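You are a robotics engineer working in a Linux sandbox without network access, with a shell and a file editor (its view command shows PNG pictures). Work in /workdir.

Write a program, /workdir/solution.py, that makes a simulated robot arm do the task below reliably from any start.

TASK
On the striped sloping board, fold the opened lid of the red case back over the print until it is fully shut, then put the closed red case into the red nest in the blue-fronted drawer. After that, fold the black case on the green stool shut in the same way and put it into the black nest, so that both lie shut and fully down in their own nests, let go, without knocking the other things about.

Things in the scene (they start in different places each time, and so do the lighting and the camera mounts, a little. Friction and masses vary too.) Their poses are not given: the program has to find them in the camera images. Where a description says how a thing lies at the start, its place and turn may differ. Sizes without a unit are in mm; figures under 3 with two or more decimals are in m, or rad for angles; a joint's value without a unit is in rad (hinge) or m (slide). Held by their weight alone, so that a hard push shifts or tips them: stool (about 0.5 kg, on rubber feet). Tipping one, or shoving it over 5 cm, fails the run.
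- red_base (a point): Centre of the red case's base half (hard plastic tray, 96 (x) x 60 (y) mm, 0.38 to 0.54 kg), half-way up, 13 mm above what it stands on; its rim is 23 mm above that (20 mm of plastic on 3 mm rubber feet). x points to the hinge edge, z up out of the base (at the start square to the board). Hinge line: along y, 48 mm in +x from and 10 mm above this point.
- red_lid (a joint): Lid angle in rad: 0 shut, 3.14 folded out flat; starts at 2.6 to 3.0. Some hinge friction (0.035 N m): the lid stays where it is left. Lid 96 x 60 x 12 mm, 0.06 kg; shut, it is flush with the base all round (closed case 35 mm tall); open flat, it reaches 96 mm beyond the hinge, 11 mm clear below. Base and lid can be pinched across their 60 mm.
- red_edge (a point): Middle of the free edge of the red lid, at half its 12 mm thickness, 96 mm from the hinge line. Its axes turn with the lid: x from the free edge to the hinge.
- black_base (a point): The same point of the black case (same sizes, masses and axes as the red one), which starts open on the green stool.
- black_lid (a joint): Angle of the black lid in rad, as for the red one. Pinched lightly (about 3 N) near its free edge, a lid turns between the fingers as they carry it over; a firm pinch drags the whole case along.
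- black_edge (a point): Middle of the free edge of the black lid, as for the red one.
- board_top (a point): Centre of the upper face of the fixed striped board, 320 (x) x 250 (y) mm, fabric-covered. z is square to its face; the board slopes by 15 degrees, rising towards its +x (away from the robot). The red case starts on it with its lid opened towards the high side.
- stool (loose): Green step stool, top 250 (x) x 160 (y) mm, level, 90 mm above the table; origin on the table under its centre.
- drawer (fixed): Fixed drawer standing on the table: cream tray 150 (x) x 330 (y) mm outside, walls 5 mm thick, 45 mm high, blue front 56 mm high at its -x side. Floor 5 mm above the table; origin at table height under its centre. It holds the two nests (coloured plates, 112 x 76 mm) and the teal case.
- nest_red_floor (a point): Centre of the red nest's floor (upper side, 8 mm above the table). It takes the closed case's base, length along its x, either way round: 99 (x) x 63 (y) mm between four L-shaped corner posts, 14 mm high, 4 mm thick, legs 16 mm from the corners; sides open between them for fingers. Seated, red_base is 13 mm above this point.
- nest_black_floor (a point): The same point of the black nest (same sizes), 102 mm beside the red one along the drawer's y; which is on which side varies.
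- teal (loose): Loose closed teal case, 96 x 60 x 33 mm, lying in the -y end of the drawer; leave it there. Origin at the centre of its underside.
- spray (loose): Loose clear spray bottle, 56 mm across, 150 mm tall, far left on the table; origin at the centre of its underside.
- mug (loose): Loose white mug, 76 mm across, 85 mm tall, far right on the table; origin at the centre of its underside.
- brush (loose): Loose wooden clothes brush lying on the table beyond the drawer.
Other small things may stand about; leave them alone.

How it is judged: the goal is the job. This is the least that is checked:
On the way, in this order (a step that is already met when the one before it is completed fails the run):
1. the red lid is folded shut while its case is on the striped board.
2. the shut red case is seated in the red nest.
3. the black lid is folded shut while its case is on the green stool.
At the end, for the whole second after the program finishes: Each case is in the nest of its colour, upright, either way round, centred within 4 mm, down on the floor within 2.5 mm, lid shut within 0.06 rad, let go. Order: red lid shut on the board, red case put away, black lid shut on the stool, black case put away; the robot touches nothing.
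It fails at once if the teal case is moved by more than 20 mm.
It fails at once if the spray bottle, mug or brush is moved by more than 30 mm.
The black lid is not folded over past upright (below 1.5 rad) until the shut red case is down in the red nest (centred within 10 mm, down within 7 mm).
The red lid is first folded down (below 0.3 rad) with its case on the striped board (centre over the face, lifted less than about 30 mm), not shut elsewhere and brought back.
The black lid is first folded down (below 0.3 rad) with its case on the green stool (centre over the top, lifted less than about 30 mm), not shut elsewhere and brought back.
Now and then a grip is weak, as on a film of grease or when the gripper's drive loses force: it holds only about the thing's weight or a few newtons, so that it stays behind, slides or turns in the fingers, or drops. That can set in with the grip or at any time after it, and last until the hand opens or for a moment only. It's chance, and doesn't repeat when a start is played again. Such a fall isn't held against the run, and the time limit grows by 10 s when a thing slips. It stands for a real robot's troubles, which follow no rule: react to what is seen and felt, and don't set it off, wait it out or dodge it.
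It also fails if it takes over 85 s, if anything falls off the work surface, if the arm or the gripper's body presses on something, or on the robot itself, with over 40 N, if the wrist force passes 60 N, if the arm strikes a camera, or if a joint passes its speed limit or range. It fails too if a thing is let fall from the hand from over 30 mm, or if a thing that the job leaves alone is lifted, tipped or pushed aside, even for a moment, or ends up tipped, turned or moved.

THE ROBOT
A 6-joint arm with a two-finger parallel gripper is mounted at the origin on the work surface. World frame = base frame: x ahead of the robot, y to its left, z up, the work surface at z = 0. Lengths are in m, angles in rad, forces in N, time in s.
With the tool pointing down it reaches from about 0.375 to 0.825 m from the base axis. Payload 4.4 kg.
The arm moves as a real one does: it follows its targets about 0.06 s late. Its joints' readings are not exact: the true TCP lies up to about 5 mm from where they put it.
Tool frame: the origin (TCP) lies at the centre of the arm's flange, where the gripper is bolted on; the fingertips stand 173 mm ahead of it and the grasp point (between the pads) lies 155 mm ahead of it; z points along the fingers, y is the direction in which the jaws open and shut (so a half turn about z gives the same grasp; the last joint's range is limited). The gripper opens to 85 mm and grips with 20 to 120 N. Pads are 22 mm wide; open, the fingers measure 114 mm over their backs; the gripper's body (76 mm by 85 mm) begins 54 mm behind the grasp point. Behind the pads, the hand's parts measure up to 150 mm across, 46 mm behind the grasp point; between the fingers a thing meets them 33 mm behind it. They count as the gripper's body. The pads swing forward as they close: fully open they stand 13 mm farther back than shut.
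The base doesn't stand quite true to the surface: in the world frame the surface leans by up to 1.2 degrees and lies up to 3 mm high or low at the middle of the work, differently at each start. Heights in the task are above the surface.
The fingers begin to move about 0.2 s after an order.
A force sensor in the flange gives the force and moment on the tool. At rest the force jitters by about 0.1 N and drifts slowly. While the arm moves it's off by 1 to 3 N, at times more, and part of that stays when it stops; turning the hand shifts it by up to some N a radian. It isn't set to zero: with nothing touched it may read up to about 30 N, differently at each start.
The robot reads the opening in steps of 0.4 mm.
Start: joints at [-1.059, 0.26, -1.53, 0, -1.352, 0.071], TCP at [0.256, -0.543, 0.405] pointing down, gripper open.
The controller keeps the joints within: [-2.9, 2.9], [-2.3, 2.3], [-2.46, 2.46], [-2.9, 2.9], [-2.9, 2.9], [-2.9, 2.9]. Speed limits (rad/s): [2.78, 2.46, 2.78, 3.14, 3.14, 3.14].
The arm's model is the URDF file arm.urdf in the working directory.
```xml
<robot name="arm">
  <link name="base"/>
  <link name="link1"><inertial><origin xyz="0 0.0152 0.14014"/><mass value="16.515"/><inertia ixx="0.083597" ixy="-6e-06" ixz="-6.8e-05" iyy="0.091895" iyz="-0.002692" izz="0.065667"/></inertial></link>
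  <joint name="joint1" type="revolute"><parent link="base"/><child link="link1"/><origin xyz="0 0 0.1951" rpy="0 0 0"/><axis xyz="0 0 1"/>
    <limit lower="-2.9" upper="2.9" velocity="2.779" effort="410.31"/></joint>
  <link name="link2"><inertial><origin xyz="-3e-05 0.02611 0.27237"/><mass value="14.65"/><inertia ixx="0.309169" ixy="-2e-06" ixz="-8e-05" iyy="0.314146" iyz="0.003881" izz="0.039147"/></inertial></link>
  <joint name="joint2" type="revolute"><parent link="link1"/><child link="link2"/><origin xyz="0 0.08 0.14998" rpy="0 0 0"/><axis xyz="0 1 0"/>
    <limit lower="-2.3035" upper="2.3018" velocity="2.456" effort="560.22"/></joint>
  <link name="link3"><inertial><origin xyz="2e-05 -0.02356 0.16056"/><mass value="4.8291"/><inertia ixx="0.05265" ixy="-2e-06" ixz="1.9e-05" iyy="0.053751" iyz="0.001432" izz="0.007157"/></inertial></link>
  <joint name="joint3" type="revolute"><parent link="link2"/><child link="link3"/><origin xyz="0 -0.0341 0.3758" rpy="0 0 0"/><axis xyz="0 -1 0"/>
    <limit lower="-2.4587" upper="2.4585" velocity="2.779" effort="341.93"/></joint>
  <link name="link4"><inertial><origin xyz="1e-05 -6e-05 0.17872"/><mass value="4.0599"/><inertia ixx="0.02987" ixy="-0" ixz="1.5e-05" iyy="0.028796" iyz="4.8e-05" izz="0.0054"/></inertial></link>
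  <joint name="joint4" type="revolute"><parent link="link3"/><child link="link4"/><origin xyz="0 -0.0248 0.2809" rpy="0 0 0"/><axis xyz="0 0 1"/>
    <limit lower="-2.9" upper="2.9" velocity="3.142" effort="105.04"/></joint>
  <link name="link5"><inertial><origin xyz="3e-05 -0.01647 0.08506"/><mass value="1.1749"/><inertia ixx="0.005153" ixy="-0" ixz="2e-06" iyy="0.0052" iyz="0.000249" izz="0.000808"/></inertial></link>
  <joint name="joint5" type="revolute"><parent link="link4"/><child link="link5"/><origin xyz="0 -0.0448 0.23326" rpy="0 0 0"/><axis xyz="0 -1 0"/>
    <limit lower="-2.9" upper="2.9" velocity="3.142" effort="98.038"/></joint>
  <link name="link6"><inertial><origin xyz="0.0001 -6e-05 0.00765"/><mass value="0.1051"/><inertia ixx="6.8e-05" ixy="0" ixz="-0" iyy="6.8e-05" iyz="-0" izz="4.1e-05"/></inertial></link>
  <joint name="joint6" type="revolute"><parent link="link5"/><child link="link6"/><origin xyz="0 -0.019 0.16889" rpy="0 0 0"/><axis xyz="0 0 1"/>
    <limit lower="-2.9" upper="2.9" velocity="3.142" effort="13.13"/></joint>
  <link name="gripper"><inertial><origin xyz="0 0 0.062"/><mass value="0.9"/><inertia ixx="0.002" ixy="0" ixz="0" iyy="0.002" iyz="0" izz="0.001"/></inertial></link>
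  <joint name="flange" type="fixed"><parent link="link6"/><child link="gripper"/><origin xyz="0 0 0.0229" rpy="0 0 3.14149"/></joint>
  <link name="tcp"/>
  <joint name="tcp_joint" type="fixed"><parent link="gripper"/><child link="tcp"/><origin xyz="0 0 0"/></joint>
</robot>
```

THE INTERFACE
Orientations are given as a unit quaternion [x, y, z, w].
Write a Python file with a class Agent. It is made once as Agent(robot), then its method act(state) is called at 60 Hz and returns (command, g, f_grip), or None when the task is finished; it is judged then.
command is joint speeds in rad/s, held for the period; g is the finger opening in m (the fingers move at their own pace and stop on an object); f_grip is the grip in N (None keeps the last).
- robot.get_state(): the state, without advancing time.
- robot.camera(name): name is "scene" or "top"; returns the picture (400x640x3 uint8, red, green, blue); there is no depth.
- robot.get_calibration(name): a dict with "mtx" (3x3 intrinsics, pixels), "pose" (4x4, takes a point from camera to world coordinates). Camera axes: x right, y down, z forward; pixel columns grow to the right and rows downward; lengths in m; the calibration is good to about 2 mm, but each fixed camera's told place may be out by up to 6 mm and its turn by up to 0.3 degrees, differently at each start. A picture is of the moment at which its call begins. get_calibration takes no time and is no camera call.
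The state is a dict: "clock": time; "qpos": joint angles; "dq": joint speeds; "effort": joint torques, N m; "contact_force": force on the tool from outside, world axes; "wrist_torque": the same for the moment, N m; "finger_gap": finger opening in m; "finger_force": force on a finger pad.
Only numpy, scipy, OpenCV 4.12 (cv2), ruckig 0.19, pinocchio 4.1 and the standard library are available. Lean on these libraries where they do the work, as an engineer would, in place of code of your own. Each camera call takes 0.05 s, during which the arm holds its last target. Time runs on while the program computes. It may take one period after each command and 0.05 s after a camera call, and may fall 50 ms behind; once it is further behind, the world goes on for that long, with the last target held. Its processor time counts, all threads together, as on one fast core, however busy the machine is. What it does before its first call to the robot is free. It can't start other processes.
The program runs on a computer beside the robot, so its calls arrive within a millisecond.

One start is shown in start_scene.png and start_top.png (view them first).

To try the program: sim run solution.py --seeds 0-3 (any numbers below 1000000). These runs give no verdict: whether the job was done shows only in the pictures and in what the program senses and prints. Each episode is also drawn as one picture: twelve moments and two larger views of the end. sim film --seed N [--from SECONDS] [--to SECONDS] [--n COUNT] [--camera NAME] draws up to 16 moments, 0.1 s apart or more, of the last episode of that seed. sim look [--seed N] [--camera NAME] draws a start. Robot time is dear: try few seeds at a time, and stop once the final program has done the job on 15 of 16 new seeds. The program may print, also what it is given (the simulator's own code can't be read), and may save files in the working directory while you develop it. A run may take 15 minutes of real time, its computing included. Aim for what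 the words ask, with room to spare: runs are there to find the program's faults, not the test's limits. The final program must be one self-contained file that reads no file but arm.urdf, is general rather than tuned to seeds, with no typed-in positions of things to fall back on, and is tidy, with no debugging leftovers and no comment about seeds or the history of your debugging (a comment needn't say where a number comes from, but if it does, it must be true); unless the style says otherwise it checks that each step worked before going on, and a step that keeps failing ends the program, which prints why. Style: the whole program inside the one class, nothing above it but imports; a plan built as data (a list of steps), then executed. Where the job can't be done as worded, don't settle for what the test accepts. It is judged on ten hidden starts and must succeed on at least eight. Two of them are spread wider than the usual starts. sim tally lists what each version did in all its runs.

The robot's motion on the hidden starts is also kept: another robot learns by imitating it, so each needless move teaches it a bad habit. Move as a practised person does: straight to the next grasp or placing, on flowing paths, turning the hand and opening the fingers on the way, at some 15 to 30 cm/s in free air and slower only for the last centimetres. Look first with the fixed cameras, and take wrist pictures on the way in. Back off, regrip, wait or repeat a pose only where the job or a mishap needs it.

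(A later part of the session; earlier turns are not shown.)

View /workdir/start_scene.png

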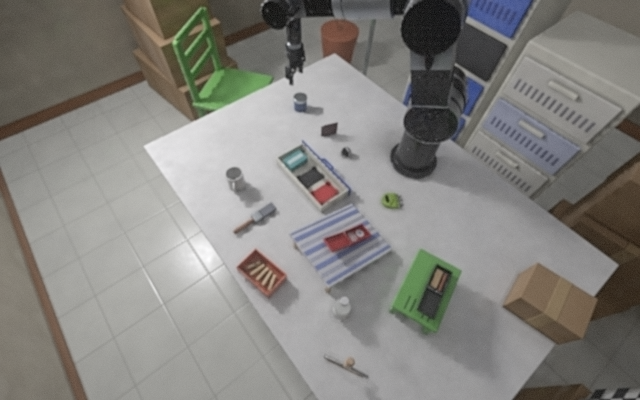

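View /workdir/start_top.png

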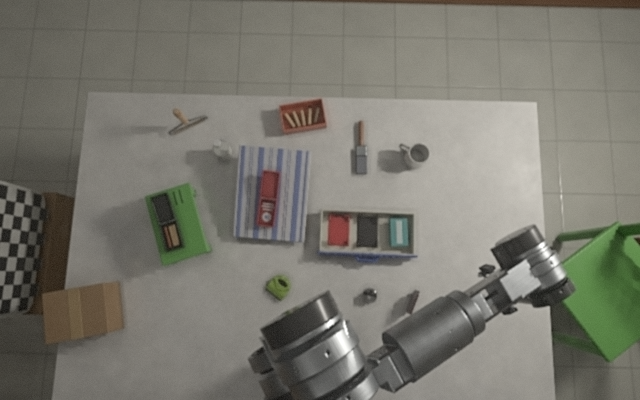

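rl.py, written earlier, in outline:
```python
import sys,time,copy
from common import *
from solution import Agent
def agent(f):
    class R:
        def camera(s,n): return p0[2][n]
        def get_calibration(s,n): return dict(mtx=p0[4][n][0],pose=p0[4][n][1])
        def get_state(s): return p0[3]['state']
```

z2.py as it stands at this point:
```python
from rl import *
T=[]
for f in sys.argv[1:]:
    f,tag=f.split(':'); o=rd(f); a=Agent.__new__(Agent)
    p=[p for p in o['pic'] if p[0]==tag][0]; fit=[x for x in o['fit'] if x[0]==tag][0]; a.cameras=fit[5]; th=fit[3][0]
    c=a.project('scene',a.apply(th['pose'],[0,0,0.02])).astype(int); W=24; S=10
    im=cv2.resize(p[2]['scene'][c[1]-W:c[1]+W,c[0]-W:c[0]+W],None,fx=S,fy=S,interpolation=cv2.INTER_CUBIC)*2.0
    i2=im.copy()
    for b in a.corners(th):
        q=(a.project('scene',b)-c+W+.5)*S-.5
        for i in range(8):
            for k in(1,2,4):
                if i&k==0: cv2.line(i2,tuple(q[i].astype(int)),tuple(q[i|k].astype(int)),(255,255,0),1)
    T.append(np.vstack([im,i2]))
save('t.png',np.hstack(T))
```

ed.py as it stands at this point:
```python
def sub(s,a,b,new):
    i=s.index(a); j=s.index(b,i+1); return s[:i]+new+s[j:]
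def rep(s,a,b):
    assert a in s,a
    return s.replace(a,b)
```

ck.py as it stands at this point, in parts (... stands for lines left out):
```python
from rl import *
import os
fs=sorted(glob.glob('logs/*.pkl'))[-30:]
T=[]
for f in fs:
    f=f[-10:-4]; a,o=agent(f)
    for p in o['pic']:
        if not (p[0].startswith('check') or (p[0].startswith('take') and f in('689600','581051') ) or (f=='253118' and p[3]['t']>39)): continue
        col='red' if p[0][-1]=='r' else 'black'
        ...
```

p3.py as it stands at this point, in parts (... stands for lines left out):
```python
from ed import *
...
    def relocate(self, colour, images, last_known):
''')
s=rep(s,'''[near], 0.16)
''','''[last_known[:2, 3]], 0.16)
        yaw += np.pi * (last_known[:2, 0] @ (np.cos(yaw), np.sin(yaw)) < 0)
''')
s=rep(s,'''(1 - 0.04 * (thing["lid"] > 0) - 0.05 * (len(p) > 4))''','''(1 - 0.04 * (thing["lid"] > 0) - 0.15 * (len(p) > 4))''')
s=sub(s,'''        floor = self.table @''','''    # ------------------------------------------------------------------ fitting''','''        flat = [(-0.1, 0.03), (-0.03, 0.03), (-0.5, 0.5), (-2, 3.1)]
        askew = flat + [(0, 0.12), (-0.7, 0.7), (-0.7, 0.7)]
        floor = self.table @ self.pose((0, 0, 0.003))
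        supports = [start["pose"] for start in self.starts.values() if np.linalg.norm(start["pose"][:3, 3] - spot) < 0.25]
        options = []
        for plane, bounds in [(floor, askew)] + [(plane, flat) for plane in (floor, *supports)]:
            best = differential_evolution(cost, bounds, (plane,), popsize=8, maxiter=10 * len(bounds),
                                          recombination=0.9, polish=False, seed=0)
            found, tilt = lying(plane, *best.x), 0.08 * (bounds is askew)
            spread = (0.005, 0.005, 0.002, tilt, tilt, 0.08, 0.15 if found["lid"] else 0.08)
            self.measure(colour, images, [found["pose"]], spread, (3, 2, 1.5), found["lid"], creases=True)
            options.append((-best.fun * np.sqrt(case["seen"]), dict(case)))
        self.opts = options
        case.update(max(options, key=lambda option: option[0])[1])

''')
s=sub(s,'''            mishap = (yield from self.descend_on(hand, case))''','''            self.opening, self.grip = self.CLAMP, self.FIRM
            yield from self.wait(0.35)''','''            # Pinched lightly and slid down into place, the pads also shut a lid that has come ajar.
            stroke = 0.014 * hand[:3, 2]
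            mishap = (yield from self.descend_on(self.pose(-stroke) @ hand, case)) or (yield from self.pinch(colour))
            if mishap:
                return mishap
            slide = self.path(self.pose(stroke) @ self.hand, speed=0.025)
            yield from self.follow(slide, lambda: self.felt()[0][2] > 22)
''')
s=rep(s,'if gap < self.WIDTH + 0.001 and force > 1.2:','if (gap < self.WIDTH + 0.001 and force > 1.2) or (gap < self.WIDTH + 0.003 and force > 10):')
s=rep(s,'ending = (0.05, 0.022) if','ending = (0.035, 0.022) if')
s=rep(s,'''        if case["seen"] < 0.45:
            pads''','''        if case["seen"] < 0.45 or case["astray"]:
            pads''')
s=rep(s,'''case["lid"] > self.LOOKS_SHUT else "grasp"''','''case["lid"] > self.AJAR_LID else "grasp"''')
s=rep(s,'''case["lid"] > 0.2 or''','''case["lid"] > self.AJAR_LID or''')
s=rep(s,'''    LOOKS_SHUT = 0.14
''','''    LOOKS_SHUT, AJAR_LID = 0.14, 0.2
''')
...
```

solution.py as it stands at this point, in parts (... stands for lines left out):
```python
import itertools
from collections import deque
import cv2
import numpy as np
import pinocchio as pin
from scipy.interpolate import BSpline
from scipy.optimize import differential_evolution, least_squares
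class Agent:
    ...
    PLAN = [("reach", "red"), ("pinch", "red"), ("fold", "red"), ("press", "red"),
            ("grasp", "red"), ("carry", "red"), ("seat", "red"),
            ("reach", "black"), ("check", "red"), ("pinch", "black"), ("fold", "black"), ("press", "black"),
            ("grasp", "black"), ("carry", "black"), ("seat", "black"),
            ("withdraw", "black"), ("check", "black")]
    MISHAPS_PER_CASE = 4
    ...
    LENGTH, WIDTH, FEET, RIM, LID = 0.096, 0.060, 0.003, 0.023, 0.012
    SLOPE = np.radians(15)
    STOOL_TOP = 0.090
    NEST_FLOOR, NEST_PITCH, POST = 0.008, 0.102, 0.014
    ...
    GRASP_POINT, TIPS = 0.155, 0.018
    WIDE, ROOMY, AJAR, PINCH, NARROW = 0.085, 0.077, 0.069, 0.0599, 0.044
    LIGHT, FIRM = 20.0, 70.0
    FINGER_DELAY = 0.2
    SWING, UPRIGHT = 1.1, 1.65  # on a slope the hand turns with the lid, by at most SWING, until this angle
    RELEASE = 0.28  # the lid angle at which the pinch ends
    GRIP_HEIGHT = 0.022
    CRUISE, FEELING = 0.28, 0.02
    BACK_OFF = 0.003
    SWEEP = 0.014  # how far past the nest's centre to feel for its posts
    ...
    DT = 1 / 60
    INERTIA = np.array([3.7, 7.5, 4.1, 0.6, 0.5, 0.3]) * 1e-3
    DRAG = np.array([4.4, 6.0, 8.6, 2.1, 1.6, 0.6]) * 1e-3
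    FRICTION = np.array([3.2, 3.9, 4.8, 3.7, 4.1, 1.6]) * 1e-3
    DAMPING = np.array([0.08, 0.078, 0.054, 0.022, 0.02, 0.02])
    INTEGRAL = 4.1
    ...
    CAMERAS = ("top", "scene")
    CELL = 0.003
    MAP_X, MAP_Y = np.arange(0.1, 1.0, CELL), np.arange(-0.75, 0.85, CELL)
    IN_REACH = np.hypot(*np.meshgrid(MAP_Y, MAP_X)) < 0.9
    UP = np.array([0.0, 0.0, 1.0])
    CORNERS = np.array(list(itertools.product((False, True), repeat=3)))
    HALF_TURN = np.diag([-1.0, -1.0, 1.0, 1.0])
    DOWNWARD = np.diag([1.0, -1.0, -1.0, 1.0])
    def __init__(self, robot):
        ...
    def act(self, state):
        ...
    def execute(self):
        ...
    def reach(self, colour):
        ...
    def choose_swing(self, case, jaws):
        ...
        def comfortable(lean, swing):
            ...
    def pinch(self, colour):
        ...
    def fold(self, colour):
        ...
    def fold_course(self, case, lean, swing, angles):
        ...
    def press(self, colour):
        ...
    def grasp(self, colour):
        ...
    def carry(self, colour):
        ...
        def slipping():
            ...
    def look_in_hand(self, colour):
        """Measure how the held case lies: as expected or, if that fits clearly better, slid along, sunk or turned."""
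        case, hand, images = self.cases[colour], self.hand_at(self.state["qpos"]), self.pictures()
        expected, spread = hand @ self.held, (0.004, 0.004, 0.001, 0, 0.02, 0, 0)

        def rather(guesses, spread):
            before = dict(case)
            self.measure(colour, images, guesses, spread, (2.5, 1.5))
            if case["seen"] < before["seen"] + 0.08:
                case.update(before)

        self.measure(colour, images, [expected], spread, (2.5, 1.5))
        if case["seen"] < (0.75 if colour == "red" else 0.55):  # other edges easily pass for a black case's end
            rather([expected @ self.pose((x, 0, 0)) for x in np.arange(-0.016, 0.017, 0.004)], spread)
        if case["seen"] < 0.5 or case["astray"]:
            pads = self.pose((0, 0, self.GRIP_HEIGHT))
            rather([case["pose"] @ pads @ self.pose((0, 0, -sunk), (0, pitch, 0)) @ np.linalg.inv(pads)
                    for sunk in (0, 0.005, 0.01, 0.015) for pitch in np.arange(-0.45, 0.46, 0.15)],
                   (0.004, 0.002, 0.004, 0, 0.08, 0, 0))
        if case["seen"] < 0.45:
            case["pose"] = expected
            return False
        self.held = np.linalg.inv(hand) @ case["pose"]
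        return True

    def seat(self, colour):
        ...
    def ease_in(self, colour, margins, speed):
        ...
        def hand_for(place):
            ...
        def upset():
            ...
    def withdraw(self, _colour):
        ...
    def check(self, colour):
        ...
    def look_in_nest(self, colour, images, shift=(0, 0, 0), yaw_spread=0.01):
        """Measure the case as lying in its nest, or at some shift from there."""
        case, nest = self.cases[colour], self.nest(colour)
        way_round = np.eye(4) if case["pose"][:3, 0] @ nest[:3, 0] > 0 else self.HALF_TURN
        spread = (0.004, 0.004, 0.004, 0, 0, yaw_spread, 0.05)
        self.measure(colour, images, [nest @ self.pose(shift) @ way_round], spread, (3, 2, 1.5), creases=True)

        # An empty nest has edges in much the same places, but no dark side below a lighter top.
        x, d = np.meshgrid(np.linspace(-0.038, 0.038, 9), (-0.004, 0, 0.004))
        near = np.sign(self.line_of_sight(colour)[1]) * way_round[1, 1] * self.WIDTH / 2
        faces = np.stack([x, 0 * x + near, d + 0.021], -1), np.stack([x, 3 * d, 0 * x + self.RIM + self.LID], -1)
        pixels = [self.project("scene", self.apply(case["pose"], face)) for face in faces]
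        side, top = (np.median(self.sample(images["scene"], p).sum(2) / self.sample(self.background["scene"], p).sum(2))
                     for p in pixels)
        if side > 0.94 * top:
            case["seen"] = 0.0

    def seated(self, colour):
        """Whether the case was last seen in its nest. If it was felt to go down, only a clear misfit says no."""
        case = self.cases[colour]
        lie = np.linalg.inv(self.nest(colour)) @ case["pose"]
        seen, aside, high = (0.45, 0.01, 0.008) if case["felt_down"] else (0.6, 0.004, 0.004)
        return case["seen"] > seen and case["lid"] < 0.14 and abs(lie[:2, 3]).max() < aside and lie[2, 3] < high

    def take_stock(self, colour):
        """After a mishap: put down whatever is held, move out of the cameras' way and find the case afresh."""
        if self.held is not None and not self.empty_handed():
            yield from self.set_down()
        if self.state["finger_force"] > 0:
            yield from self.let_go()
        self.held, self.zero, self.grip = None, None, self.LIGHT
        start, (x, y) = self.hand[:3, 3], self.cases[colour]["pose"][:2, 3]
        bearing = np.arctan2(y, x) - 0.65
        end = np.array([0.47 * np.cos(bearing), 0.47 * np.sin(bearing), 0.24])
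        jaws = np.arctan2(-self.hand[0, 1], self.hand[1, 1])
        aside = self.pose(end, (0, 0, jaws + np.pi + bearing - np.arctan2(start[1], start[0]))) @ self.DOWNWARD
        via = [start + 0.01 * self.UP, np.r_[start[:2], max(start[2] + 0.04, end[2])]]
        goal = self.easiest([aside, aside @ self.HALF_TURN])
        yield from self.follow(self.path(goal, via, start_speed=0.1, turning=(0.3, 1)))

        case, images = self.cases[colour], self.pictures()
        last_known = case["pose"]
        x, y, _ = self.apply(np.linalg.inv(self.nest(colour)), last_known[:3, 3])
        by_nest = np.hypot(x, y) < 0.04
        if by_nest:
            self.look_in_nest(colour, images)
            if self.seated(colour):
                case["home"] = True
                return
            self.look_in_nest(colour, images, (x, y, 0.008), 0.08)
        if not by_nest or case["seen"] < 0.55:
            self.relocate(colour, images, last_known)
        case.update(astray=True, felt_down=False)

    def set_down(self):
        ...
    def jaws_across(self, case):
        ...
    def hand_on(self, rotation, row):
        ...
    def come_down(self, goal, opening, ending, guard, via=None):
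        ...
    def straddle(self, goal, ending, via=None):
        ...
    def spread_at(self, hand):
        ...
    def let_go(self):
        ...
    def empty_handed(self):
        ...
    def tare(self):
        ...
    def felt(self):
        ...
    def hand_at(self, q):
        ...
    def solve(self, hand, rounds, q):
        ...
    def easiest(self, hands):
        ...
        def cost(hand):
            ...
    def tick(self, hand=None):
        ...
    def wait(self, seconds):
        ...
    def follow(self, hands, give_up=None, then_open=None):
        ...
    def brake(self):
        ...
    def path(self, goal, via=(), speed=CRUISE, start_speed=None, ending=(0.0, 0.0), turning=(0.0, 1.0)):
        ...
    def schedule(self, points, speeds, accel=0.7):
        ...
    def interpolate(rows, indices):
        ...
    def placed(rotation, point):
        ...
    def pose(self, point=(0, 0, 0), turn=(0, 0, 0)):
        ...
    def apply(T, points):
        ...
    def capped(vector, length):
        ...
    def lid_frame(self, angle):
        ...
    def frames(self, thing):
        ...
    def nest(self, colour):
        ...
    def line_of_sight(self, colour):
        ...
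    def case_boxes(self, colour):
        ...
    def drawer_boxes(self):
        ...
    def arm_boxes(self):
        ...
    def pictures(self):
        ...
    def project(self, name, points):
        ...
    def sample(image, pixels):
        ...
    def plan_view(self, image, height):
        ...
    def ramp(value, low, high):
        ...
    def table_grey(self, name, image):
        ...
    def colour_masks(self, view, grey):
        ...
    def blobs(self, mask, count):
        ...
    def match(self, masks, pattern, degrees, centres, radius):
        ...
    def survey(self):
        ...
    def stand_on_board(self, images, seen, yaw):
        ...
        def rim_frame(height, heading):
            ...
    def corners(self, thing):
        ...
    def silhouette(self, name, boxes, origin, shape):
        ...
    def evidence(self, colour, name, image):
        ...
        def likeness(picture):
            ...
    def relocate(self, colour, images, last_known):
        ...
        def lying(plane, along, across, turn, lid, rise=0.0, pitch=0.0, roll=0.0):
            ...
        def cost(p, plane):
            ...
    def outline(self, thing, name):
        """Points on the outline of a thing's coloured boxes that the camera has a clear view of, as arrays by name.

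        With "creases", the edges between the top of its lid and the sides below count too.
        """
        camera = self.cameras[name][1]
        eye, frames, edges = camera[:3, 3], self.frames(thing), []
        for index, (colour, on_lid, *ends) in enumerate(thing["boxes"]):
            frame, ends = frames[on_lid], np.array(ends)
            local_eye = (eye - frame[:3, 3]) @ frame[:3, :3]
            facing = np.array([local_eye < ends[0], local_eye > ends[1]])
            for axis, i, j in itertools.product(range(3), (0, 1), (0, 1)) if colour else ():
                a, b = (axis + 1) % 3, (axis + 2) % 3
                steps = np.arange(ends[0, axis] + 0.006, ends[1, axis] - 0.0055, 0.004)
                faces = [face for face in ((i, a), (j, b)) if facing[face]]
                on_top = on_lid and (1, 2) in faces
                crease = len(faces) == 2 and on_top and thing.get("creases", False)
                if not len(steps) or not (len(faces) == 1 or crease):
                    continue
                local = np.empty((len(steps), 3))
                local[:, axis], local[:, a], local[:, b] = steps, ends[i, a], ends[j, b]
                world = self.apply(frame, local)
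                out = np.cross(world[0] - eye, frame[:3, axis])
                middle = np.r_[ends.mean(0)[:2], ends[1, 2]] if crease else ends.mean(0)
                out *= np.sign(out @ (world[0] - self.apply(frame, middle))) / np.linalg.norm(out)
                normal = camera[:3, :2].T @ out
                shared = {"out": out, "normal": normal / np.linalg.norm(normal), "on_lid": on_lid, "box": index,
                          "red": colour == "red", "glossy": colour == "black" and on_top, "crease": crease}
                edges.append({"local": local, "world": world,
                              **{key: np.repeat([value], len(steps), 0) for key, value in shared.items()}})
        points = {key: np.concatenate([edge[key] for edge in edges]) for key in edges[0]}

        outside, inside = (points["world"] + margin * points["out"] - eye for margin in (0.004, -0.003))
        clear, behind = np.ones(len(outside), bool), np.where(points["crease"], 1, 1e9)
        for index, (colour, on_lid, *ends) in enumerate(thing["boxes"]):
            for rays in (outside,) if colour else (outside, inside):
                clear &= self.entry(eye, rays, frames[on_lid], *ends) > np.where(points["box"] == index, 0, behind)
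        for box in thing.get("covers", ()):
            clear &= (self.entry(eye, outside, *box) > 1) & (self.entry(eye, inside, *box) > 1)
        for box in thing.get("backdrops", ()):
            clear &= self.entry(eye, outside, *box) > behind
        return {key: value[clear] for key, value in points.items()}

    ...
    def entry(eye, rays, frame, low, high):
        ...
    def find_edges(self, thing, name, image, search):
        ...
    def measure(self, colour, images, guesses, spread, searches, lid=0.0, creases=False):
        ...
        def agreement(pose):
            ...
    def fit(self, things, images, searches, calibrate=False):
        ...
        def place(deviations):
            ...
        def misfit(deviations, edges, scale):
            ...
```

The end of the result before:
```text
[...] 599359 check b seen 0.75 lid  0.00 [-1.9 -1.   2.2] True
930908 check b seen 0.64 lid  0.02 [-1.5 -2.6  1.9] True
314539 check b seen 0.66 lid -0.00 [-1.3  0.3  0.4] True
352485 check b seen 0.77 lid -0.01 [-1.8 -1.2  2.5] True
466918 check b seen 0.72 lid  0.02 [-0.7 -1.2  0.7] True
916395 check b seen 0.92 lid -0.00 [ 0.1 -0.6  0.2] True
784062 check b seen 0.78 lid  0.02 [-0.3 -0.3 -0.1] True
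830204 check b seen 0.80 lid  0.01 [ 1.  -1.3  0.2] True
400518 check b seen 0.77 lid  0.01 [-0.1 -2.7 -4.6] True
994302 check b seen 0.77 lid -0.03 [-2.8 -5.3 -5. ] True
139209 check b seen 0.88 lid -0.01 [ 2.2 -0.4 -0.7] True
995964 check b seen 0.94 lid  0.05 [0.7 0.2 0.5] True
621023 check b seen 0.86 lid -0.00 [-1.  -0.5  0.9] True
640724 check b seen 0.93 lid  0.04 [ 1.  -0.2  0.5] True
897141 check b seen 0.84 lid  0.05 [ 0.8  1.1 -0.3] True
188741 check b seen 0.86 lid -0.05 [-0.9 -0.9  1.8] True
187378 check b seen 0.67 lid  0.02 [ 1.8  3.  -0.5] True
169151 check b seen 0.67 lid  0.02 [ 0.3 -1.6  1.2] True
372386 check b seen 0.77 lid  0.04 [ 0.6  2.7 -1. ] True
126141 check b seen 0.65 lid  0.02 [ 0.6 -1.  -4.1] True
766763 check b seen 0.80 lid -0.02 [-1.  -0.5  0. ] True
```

```bash
cd /workdir && cat > ck.py <<'E'
import rl,sys
from rl import *
s=open('solution.py').read().replace("        if side > 0.94 * top:","        self.ratio=(side/top,side,top)\n        if side > 0.94 * top:")
g={}; exec(s,g); rl.Agent=g['Agent']
np.set_printoptions(precision=2)
for f in sorted(glob.glob('logs/*.pkl'))[-32:]:
    f=f[-10:-4]; a,o=agent(f)
    for p in o['pic']:
        if not p[0].startswith('checkb'): continue
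        col='black'
        a.state=p[3]['state']; im={k:v.astype(np.float32) for k,v in p[2].items()}
        fit=[x for x in o['fit'] if x[0]==p[0]][0][3][0]
        nest=a.nest(col)
        c=a.cases[col]; c['pose']=fit['pose']; c['felt_down']=True; a.look_in_nest(col,im)
        out=f"{f} {np.array(a.ratio)} seen {c['seen']:.2f} lid {c['lid']:5.2f} {(np.linalg.inv(nest)@c['pose'])[:3,3]*1e3} {a.seated(col)}"
        pe=[p for p in o['pic'] if p[0]=='checkr']
        if pe:
            a.state=pe[0][3]['state']; a.look_in_nest(col,{k:v.astype(np.float32) for k,v in pe[0][2].items()}); out+=f"  | empty {np.array(a.ratio)} {c['seen']:.2f}"
        print(out)
E
python ck.py; python z2.py 126141:checkb 994302:checkb 202453:checkb 766763:checkb
```

View /workdir/t.png

```text
771491 [0.49 0.56 1.14] seen 0.77 lid  0.03 [ 2.21  0.16 -1.68] True  | empty [1.03 1.01 0.99] 0.00
054805 [0.8  0.86 1.07] seen 0.72 lid -0.01 [ 0.   -2.08  3.16] True  | empty [1.01 1.05 1.04] 0.00
956846 [0.79 0.79 1.  ] seen 0.81 lid -0.01 [ 0.52 -1.    0.67] True  | empty [1.01 1.04 1.03] 0.00
594811 [0.82 0.88 1.08] seen 0.73 lid  0.01 [-1.31 -6.51 -0.67] True  | empty [1.04 1.06 1.02] 0.00
778198 [0.83 0.81 0.98] seen 0.74 lid -0.01 [ 0.49 -0.38  0.21] True  | empty [1.02 1.04 1.02] 0.00
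016954 [0.88 0.85 0.97] seen 0.79 lid -0.01 [ 0.66 -0.91 -0.39] True  | empty [0.98 1.05 1.07] 0.00
202453 [0.77 0.84 1.1 ] seen 0.57 lid  0.01 [-0.99 -1.76  1.08] True  | empty [1.   1.05 1.05] 0.00
476046 [0.16 0.16 0.95] seen 0.67 lid -0.00 [-0.69  0.07 -0.01] True  | empty [1.   1.   0.99] 0.00
599359 [0.46 0.55 1.19] seen 0.75 lid  0.00 [-1.94 -0.97  2.22] True  | empty [1.03 1.03 1.  ] 0.00
930908 [0.7  0.82 1.17] seen 0.64 lid  0.02 [-1.45 -2.55  1.86] True  | empty [1.   1.05 1.05] 0.00
314539 [0.15 0.14 0.94] seen 0.66 lid -0.00 [-1.3   0.27  0.4 ] True  | empty [1.01 1.   0.99] 0.00
352485 [0.5  0.6  1.18] seen 0.77 lid -0.01 [-1.84 -1.18  2.53] True  | empty [1.06 1.04 0.98] 0.00
466918 [0.74 0.83 1.12] seen 0.72 lid  0.02 [-0.72 -1.17  0.68] True  | empty [1.02 1.06 1.04] 0.00
916395 [0.34 0.36 1.06] seen 0.92 lid -0.00 [ 0.11 -0.59  0.2 ] True  | empty [1.   1.   1.01] 0.00
784062 [0.41 0.44 1.07] seen 0.78 lid  0.02 [-0.31 -0.34 -0.11] True  | empty [1.01 1.03 1.03] 0.00
830204 [0.66 0.7  1.05] seen 0.80 lid  0.01 [ 0.96 -1.26  0.23] True  | empty [1.01 1.03 1.02] 0.00
400518 [0.23 0.32 1.44] seen 0.77 lid  0.01 [-0.08 -2.71 -4.59] True  | empty [1.12 1.25 1.12] 0.00
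994302 [0.65 0.61 0.94] seen 0.77 lid -0.03 [-2.82 -5.3  -4.99] True  | empty [0.99 1.06 1.06] 0.00
139209 [0.51 0.52 1.03] seen 0.88 lid -0.01 [ 2.24 -0.42 -0.74] True  | empty [1.03 1.07 1.04] 0.00
995964 [0.45 0.51 1.12] seen 0.94 lid  0.05 [0.67 0.24 0.48] True  | empty [1.04 1.1  1.06] 0.00
621023 [0.49 0.49 1.01] seen 0.86 lid -0.00 [-1.02 -0.49  0.92] True  | empty [1.05 1.08 1.03] 0.00
640724 [0.53 0.56 1.06] seen 0.93 lid  0.04 [ 1.   -0.17  0.51] True  | empty [1.05 1.12 1.07] 0.00
897141 [0.44 0.46 1.04] seen 0.84 lid  0.05 [ 0.77  1.08 -0.29] True  | empty [1.02 1.07 1.04] 0.00
188741 [0.63 0.62 0.98] seen 0.86 lid -0.05 [-0.88 -0.91  1.81] True  | empty [0.98 1.01 1.03] 0.00
187378 [0.76 0.8  1.06] seen 0.67 lid  0.02 [ 1.82  3.03 -0.53] True  | empty [0.99 1.04 1.05] 0.00
169151 [0.28 0.29 1.03] seen 0.67 lid  0.02 [ 0.25 -1.65  1.17] True  | empty [1. 1. 1.] 0.00
372386 [0.66 0.71 1.08] seen 0.77 lid  0.04 [ 0.58  2.7  -1.05] True  | empty [1.08 1.1  1.02] 0.00
126141 [0.92 0.93 1.01] seen 0.65 lid  0.02 [ 0.57 -1.03 -4.05] True  | empty [1.01 1.06 1.05] 0.00
766763 [0.23 0.23 1.  ] seen 0.80 lid -0.02 [-0.98 -0.51  0.  ] True  | empty [1.02 1.02 1.  ] 0.00
```

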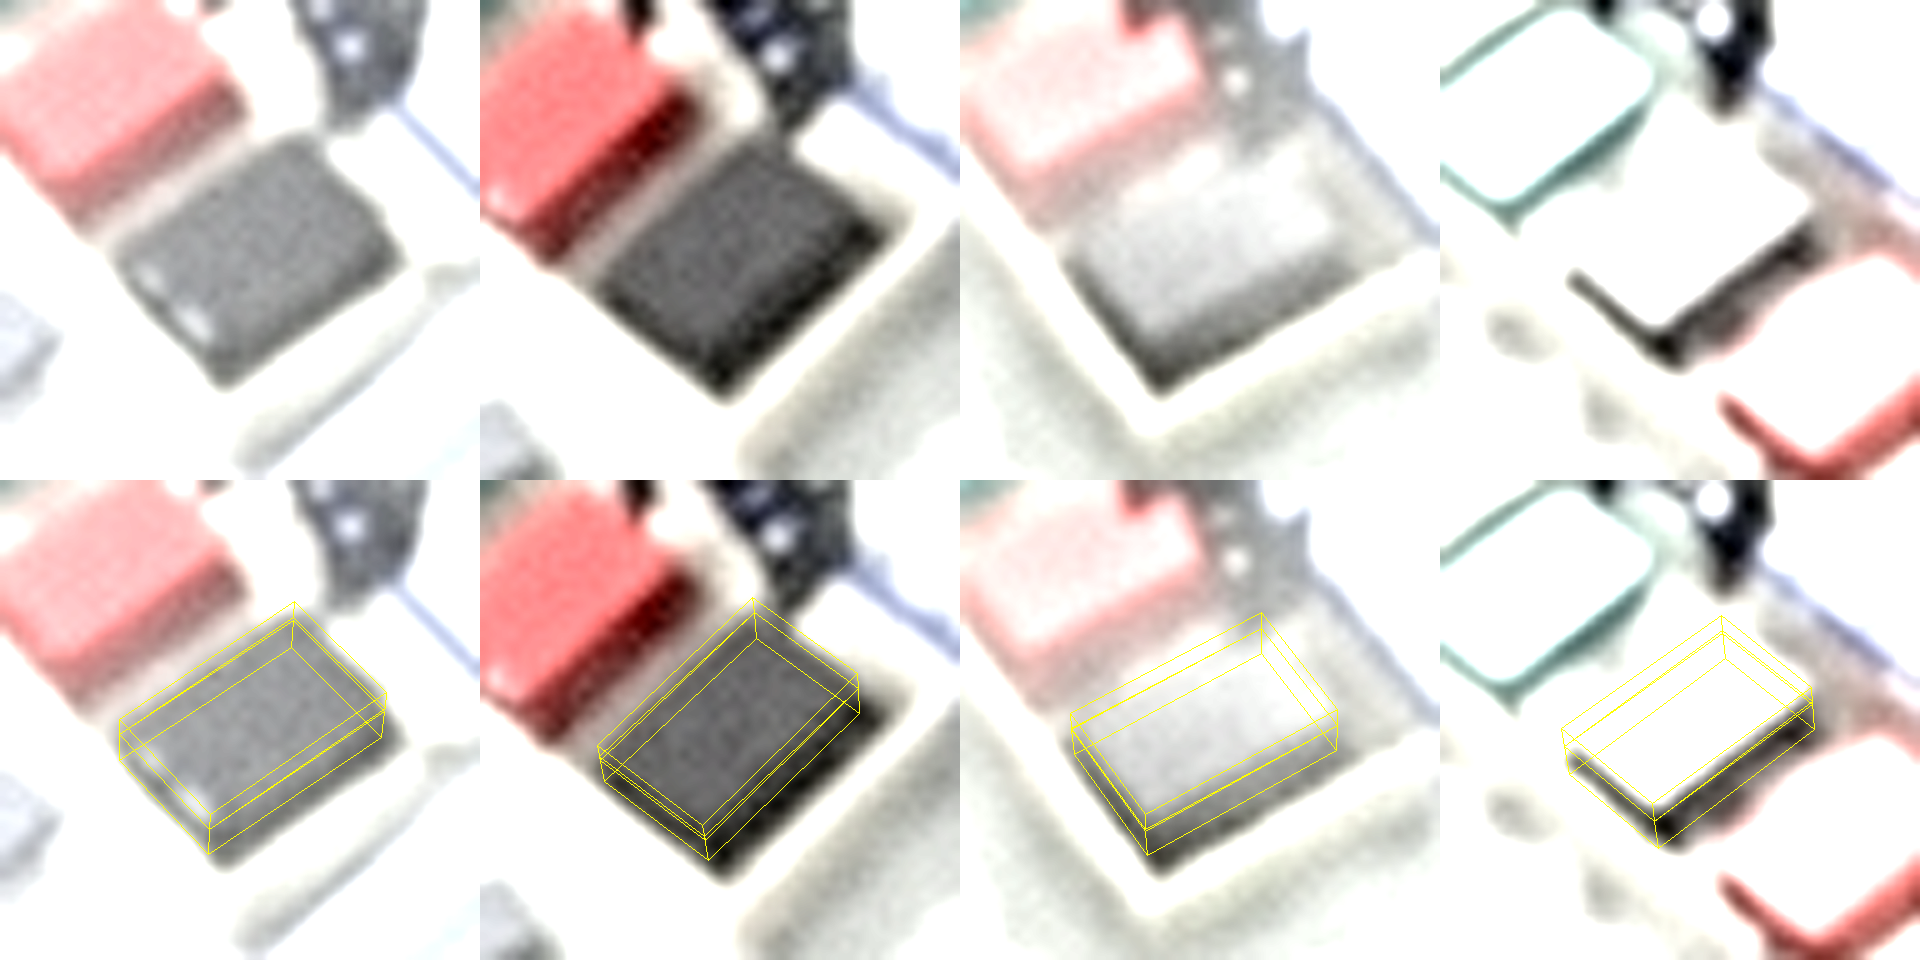

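```bash
cd /workdir && cp solution.py v17.py && cat > p19.py <<'E'
from ed import *
s=open('solution.py').read()
s=sub(s,'        expected, spread = hand @ self.held,','        if case["seen"] < 0.5 or case["astray"]:','''        expected, spread = hand @ self.held, (0.004, 0.004, 0.001, 0, 0.02, 0, 0)
        searches = (3, 2, 1.5) if colour == "red" else (2.5, 1.5)  # other edges easily pass for a black case's

        def rather(guesses, spread):
            before = dict(case)
            self.measure(colour, images, guesses, spread, searches)
            if case["seen"] < before["seen"] + 0.08:
                case.update(before)

        self.measure(colour, images, [expected], spread, searches)
        if case["seen"] < (0.7 if colour == "red" else 0.45):
            rather([expected @ self.pose((x, 0, 0)) for x in np.arange(-0.016, 0.017, 0.004)], spread)
''')
s=rep(s,'''        if case["seen"] < 0.5 or case["astray"]:
            pads''','''        if case["seen"] < 0.45 or case["astray"]:
            pads''')
s=rep(s,'''        if case["seen"] < 0.45:
            case["pose"] = expected''','''        if case["seen"] < 0.4:
            case["pose"] = expected''')
s=rep(s,'''                if not len(steps) or not (len(faces) == 1 or crease):''','''                by_hinge = colour == "red" and thing.get("aloft", False) and faces == [(1, 0)]  # its metal shines
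                if not len(steps) or not (len(faces) == 1 or crease) or by_hinge:''')
s=sub(s,'''
        # An empty nest has edges''','    def seated(','''
    def nest_filled(self, colour, images):
        """An empty nest has edges much where a case would have them, but no dark side below a lighter top."""
        x, d = np.meshgrid(np.linspace(-0.038, 0.038, 9), (-0.004, 0, 0.004))
        near = np.sign(self.line_of_sight(colour)[1]) * self.WIDTH / 2
        faces = np.stack([x, 0 * x + near, d + 0.021], -1), np.stack([x, 3 * d, 0 * x + self.RIM + self.LID], -1)
        pixels = [self.project("scene", self.apply(self.nest(colour), face)) for face in faces]
        side, top = (np.median(self.sample(images["scene"], p).sum(2) / self.sample(self.background["scene"], p).sum(2))
                     for p in pixels)
        return side < 0.94 * top

''')
s=sub(s,'        x, y, _ = self.apply(np.linalg.inv(self.nest(colour)), last_known','        case.update(astray=True','''        x, y, z = self.apply(np.linalg.inv(self.nest(colour)), last_known[:3, 3])
        left_low = z < 0.035  # so it cannot have gone far
        by_nest = np.hypot(x, y) < 0.04 and (left_low or self.nest_filled(colour, images))
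        if by_nest:
            self.look_in_nest(colour, images)
            if self.seated(colour):
                case["home"] = True
                return
            self.look_in_nest(colour, images, (x, y, 0.008), 0.08)
        if not by_nest or (case["seen"] < 0.55 and not left_low):
            self.relocate(colour, images, last_known)
''')
s=rep(s,'(0.45, 0.01, 0.008) if case["felt_down"]','(0.4, 0.01, 0.008) if case["felt_down"]')
open('solution.py','w').write(s)
E
python p19.py; awk 'length>120' solution.py; sim run solution.py --seeds 401-404
```

```text
seed 401: ran (35.64 s, 0.49 s of it while the program computed)
  peaks (forces smoothed over 0.04 s; joint_speed as a share of its limit): {'wrist_N': 22.13, 'joint_speed': 0.44}
  printed:
    Both cases lie shut in their nests.
seed 402: ran (36.49 s, 0.59 s of it while the program computed)
  peaks (forces smoothed over 0.04 s; joint_speed as a share of its limit): {'wrist_N': 21.87, 'joint_speed': 0.53}
  printed:
    Both cases lie shut in their nests.
seed 403: ran (39.13 s, 0.44 s of it while the program computed)
  peaks (forces smoothed over 0.04 s; joint_speed as a share of its limit): {'wrist_N': 18.99, 'joint_speed': 0.54}
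  printed:
    Both cases lie shut in their nests.
seed 404: ran (38.75 s, 0.42 s of it while the program computed)
  peaks (forces smoothed over 0.04 s; joint_speed as a share of its limit): {'wrist_N': 26.89, 'joint_speed': 0.52}
  printed:
    Both cases lie shut in their nests.
seed 401 drawn, picture: /workdir/pics/film_103_401.png
seed 402 drawn, picture: /workdir/pics/film_103_402.png
seed 403 drawn, picture: /workdir/pics/film_103_403.png
seed 404 drawn, picture: /workdir/pics/film_103_404.png
4 run
```

View /workdir/pics/film_103_404.png

```bash
cd /workdir && sim run solution.py --seeds 405-408
```

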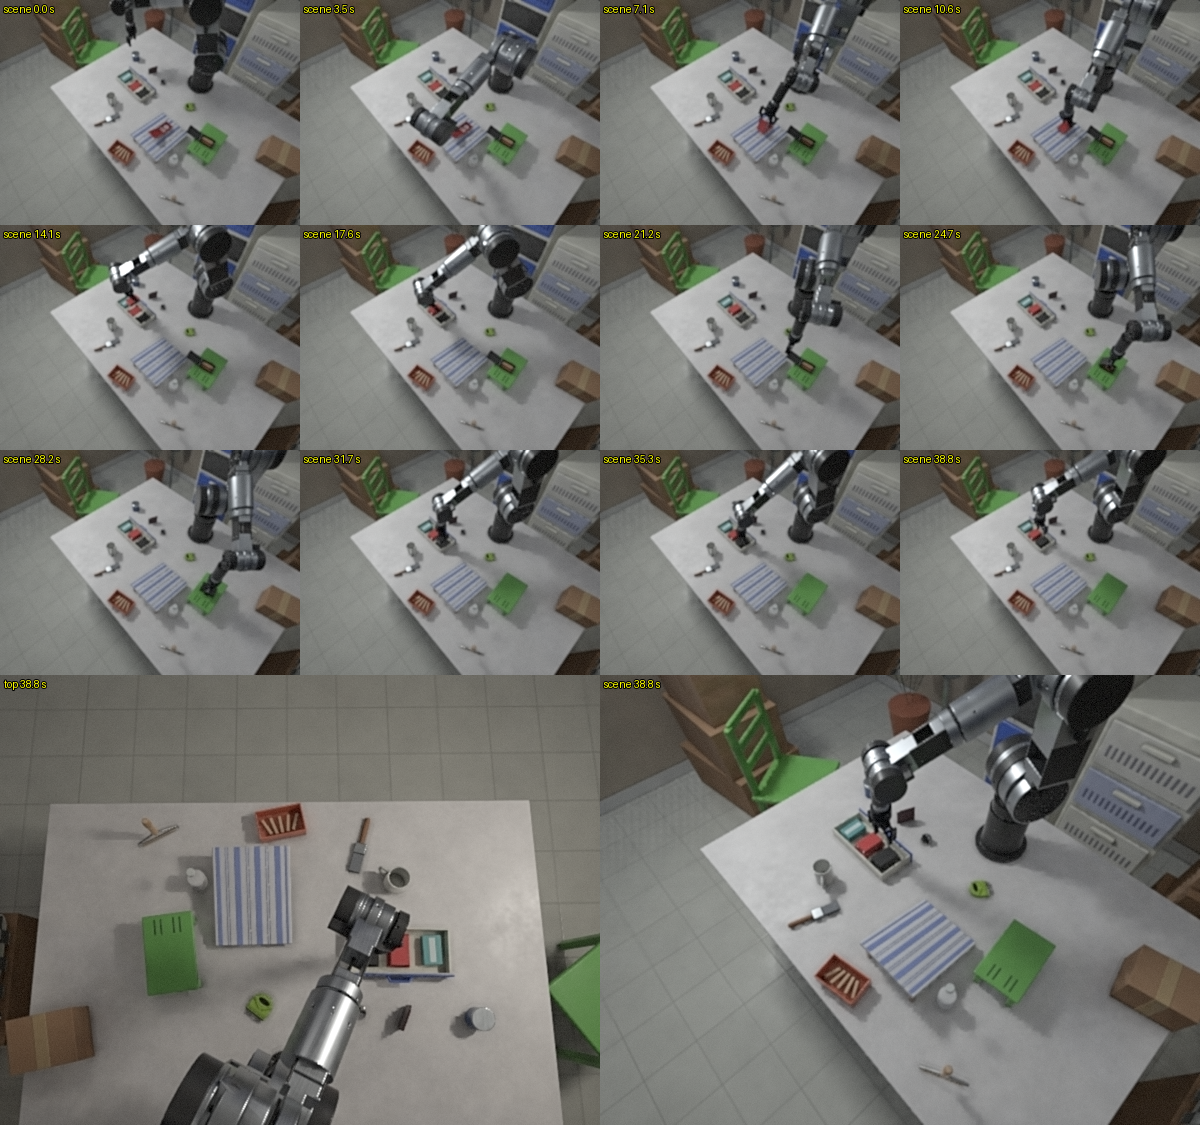

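```text
seed 405: ran (36.38 s, 0.47 s of it while the program computed)
  peaks (forces smoothed over 0.04 s; joint_speed as a share of its limit): {'wrist_N': 21.23, 'joint_speed': 0.43}
  printed:
    Both cases lie shut in their nests.
seed 406: ran (35.36 s, 0.39 s of it while the program computed)
  peaks (forces smoothed over 0.04 s; joint_speed as a share of its limit): {'wrist_N': 18.58, 'joint_speed': 0.44}
  printed:
    Both cases lie shut in their nests.
seed 407: ran (36.16 s, 0.46 s of it while the program computed)
  peaks (forces smoothed over 0.04 s; joint_speed as a share of its limit): {'wrist_N': 23.75, 'joint_speed': 0.51}
  printed:
    Both cases lie shut in their nests.
seed 408: ran (36.33 s, 0.42 s of it while the program computed)
  peaks (forces smoothed over 0.04 s; joint_speed as a share of its limit): {'wrist_N': 18.69, 'joint_speed': 0.54}
  printed:
    Both cases lie shut in their nests.
seed 405 drawn, picture: /workdir/pics/film_107_405.png
seed 406 drawn, picture: /workdir/pics/film_107_406.png
seed 407 drawn, picture: /workdir/pics/film_107_407.png
seed 408 drawn, picture: /workdir/pics/film_107_408.png
4 run
```

```bash
cd /workdir && sim run solution.py --seeds 409-412 | grep -v drawn
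```

```text
seed 409: ran (36.63 s, 0.35 s of it while the program computed)
  peaks (forces smoothed over 0.04 s; joint_speed as a share of its limit): {'wrist_N': 30.52, 'joint_speed': 0.54}
  printed:
    Both cases lie shut in their nests.
seed 410: ran (36.26 s, 0.28 s of it while the program computed)
  peaks (forces smoothed over 0.04 s; joint_speed as a share of its limit): {'wrist_N': 24.42, 'joint_speed': 0.5}
  printed:
    Both cases lie shut in their nests.
seed 411: ran (37.5 s, 0.32 s of it while the program computed)
  peaks (forces smoothed over 0.04 s; joint_speed as a share of its limit): {'wrist_N': 16.66, 'joint_speed': 0.51}
  printed:
    Both cases lie shut in their nests.
seed 412: ran (37.41 s, 0.42 s of it while the program computed)
  peaks (forces smoothed over 0.04 s; joint_speed as a share of its limit): {'wrist_N': 19.96, 'joint_speed': 0.5}
  printed:
    Both cases lie shut in their nests.
4 run
```

```bash
cd /workdir && sim run solution.py --seeds 413-416 | grep -v drawn; sim tally | tail -2; python - <<'E'
import cv2,glob,numpy as np
T=[]
for s in range(401,417):
    im=cv2.imread(sorted(glob.glob(f'pics/film_*_{s}.png'))[-1])[675:,600:]
    c=cv2.resize(im[115:235,210:350],None,fx=3.4,fy=3.4,interpolation=cv2.INTER_CUBIC)
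    c=np.clip(c*1.3,0,255).astype(np.uint8); cv2.putText(c,str(s),(5,20),0,0.7,(0,255,255),2); T.append(c)
cv2.imwrite('t.png',np.vstack([np.hstack(T[i:i+4]) for i in range(0,16,4)]))
E
```

View /workdir/t.png

```text
seed 413: ran (35.93 s, 0.48 s of it while the program computed)
  peaks (forces smoothed over 0.04 s; joint_speed as a share of its limit): {'wrist_N': 22.69, 'joint_speed': 0.51}
  printed:
    Both cases lie shut in their nests.
seed 414: ran (37.08 s, 0.45 s of it while the program computed)
  peaks (forces smoothed over 0.04 s; joint_speed as a share of its limit): {'wrist_N': 22.51, 'joint_speed': 0.43}
  printed:
    Both cases lie shut in their nests.
seed 415: ran (41.79 s, 0.44 s of it while the program computed)
  peaks (forces smoothed over 0.04 s; joint_speed as a share of its limit): {'wrist_N': 35.72, 'joint_speed': 0.51}
  printed:
    19.3 s, seat red: the case was not felt to reach the nest's floor
    Both cases lie shut in their nests.
seed 416: ran (36.53 s, 0.56 s of it while the program computed)
  peaks (forces smoothed over 0.04 s; joint_speed as a share of its limit): {'wrist_N': 19.91, 'joint_speed': 0.55}
  printed:
    Both cases lie shut in their nests.
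4 run
version 29, solution.py: 8 runs, on seeds 301-308; peak wrist force 32 N, highest fall 4 mm, largest shift of a thing to be left alone 0 mm
version 30, solution.py as it stands: 16 runs, on seeds 401-416; peak wrist force 36 N, highest fall 3 mm, largest shift of a thing to be left alone 0 mm
```

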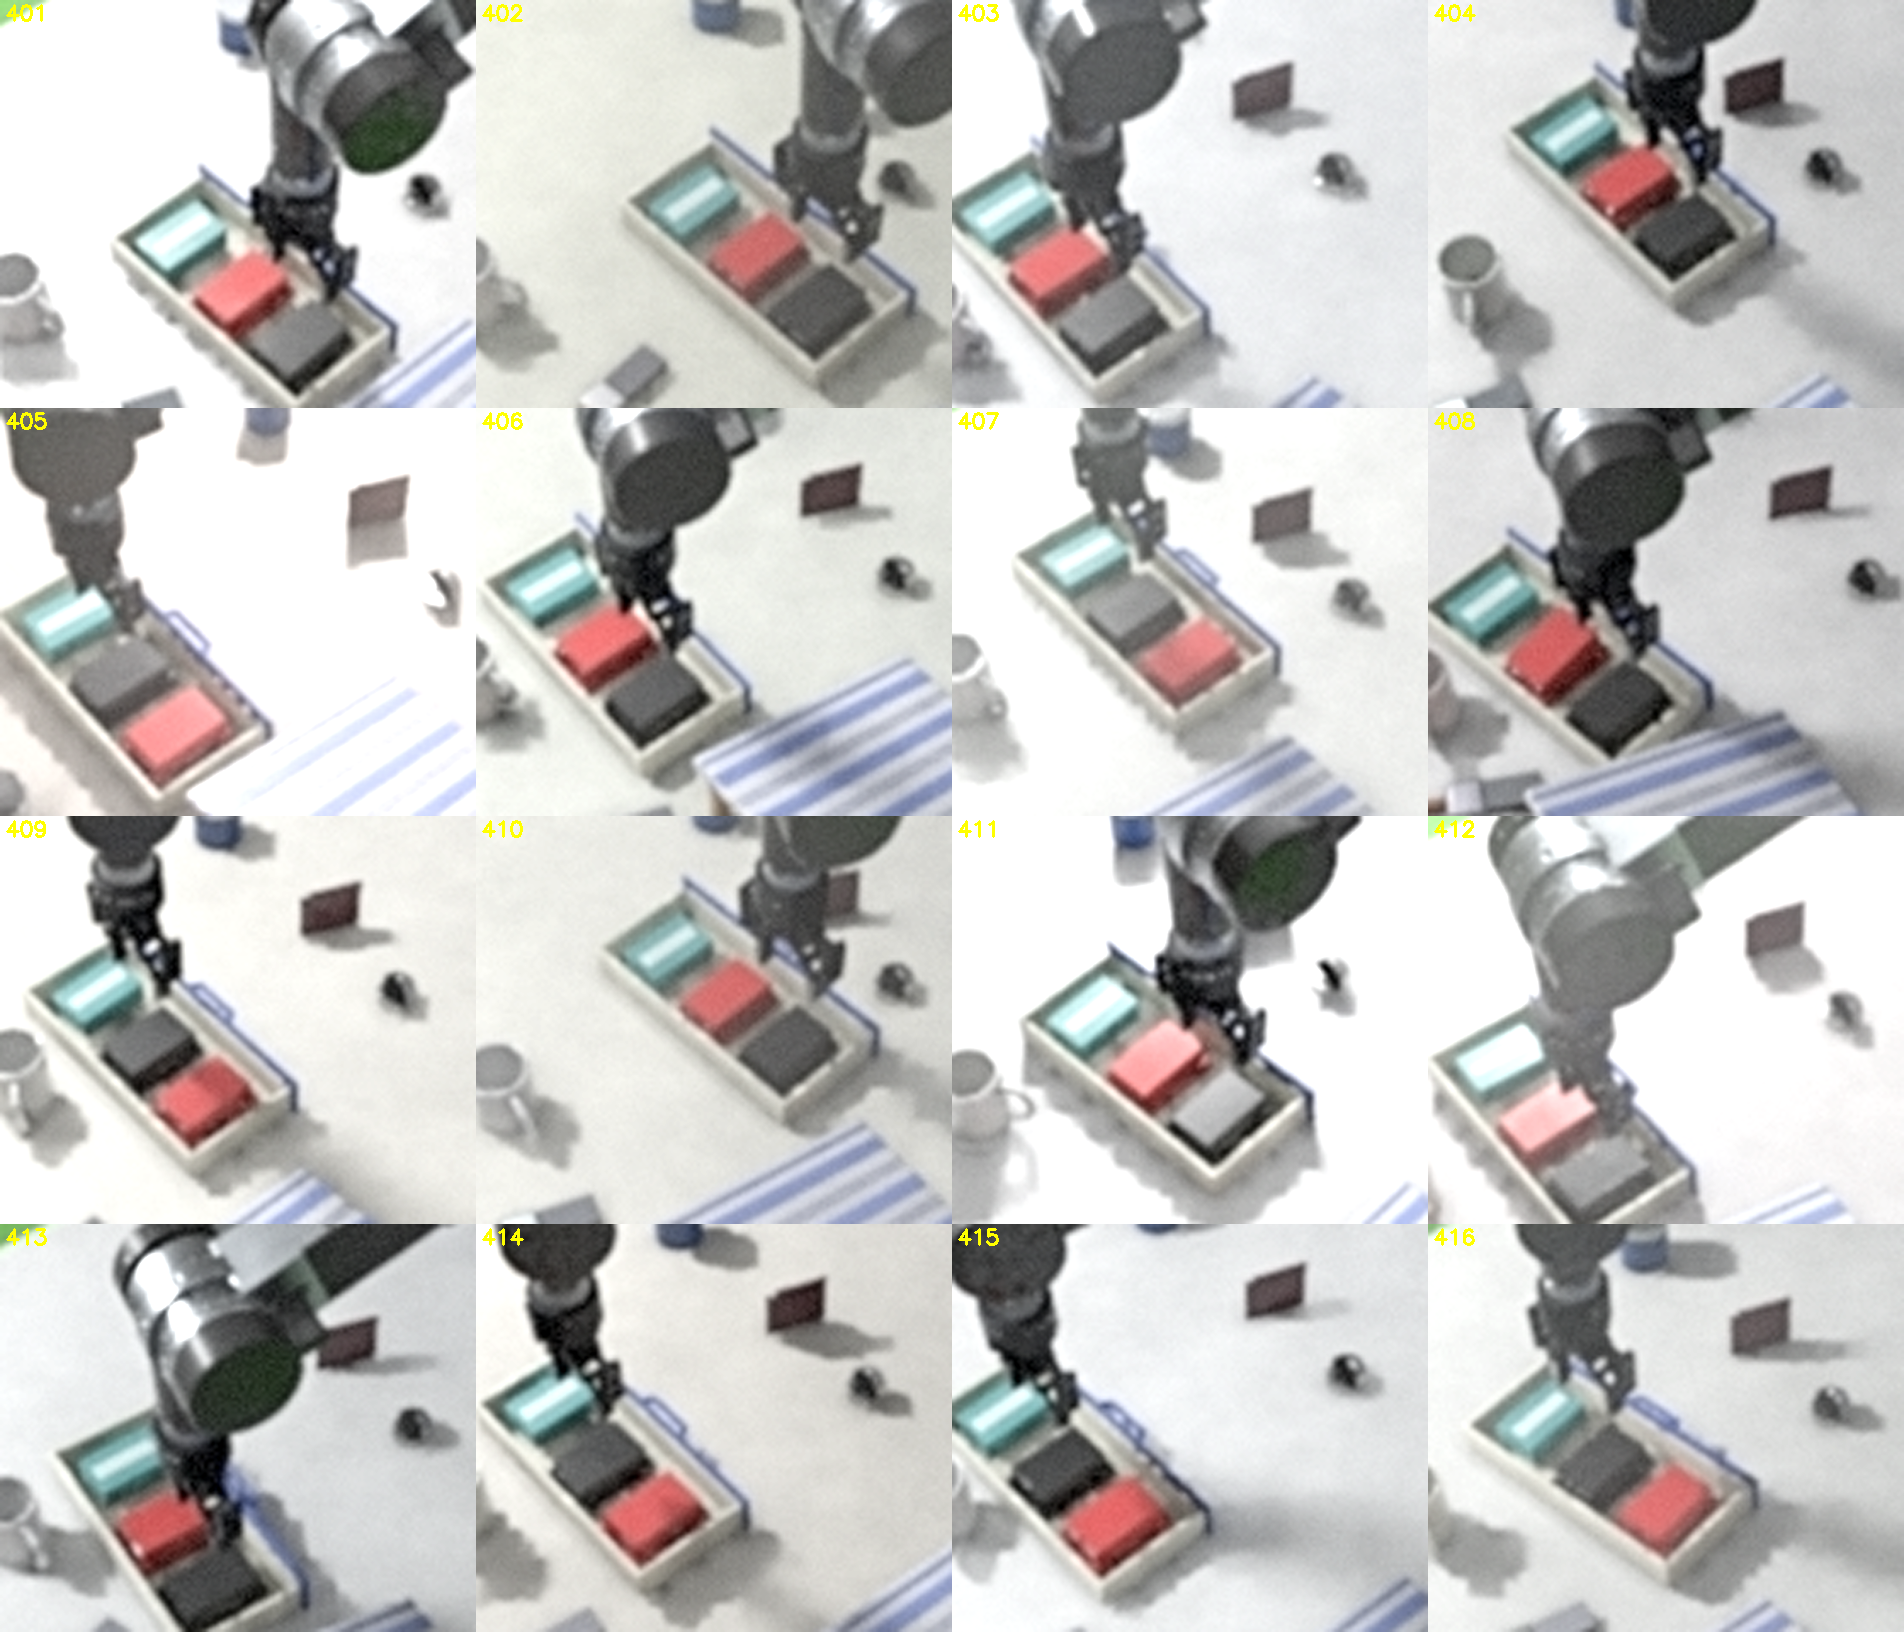

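```bash
cd /workdir && sim film --seed 415 --from 14 --to 23 --n 12; cp $(ls -t pics/*.png | head -1) t.png; python -m pyflakes solution.py 2>&1 | head; grep -n -i -E "seed|debug|pickle|open\(" solution.py; sed -n 1,11p solution.py; sim tally | head -3
```

View /workdir/t.png

```text
picture: /workdir/pics/part_8_415.png
import itertools
from collections import deque

import cv2
import numpy as np
import pinocchio as pin
from scipy.interpolate import BSpline
from scipy.optimize import differential_evolution, least_squares


class Agent:
versions 1-18: 62 runs
version 19, i13.py: 1 runs, on seeds 13; peak wrist force 21 N, highest fall 0 mm, largest shift of a thing to be left alone 0 mm
version 20, i11.py: 1 runs, on seeds 11; peak wrist force 26 N, highest fall 1 mm, largest shift of a thing to be left alone 0 mm
```

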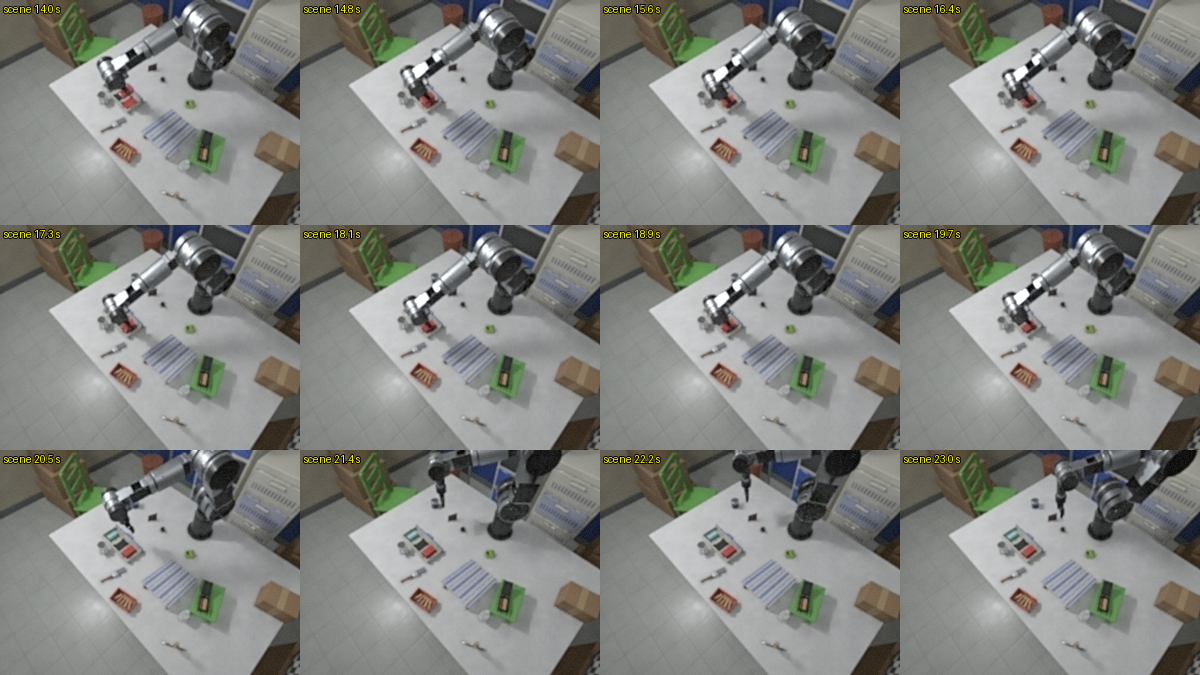

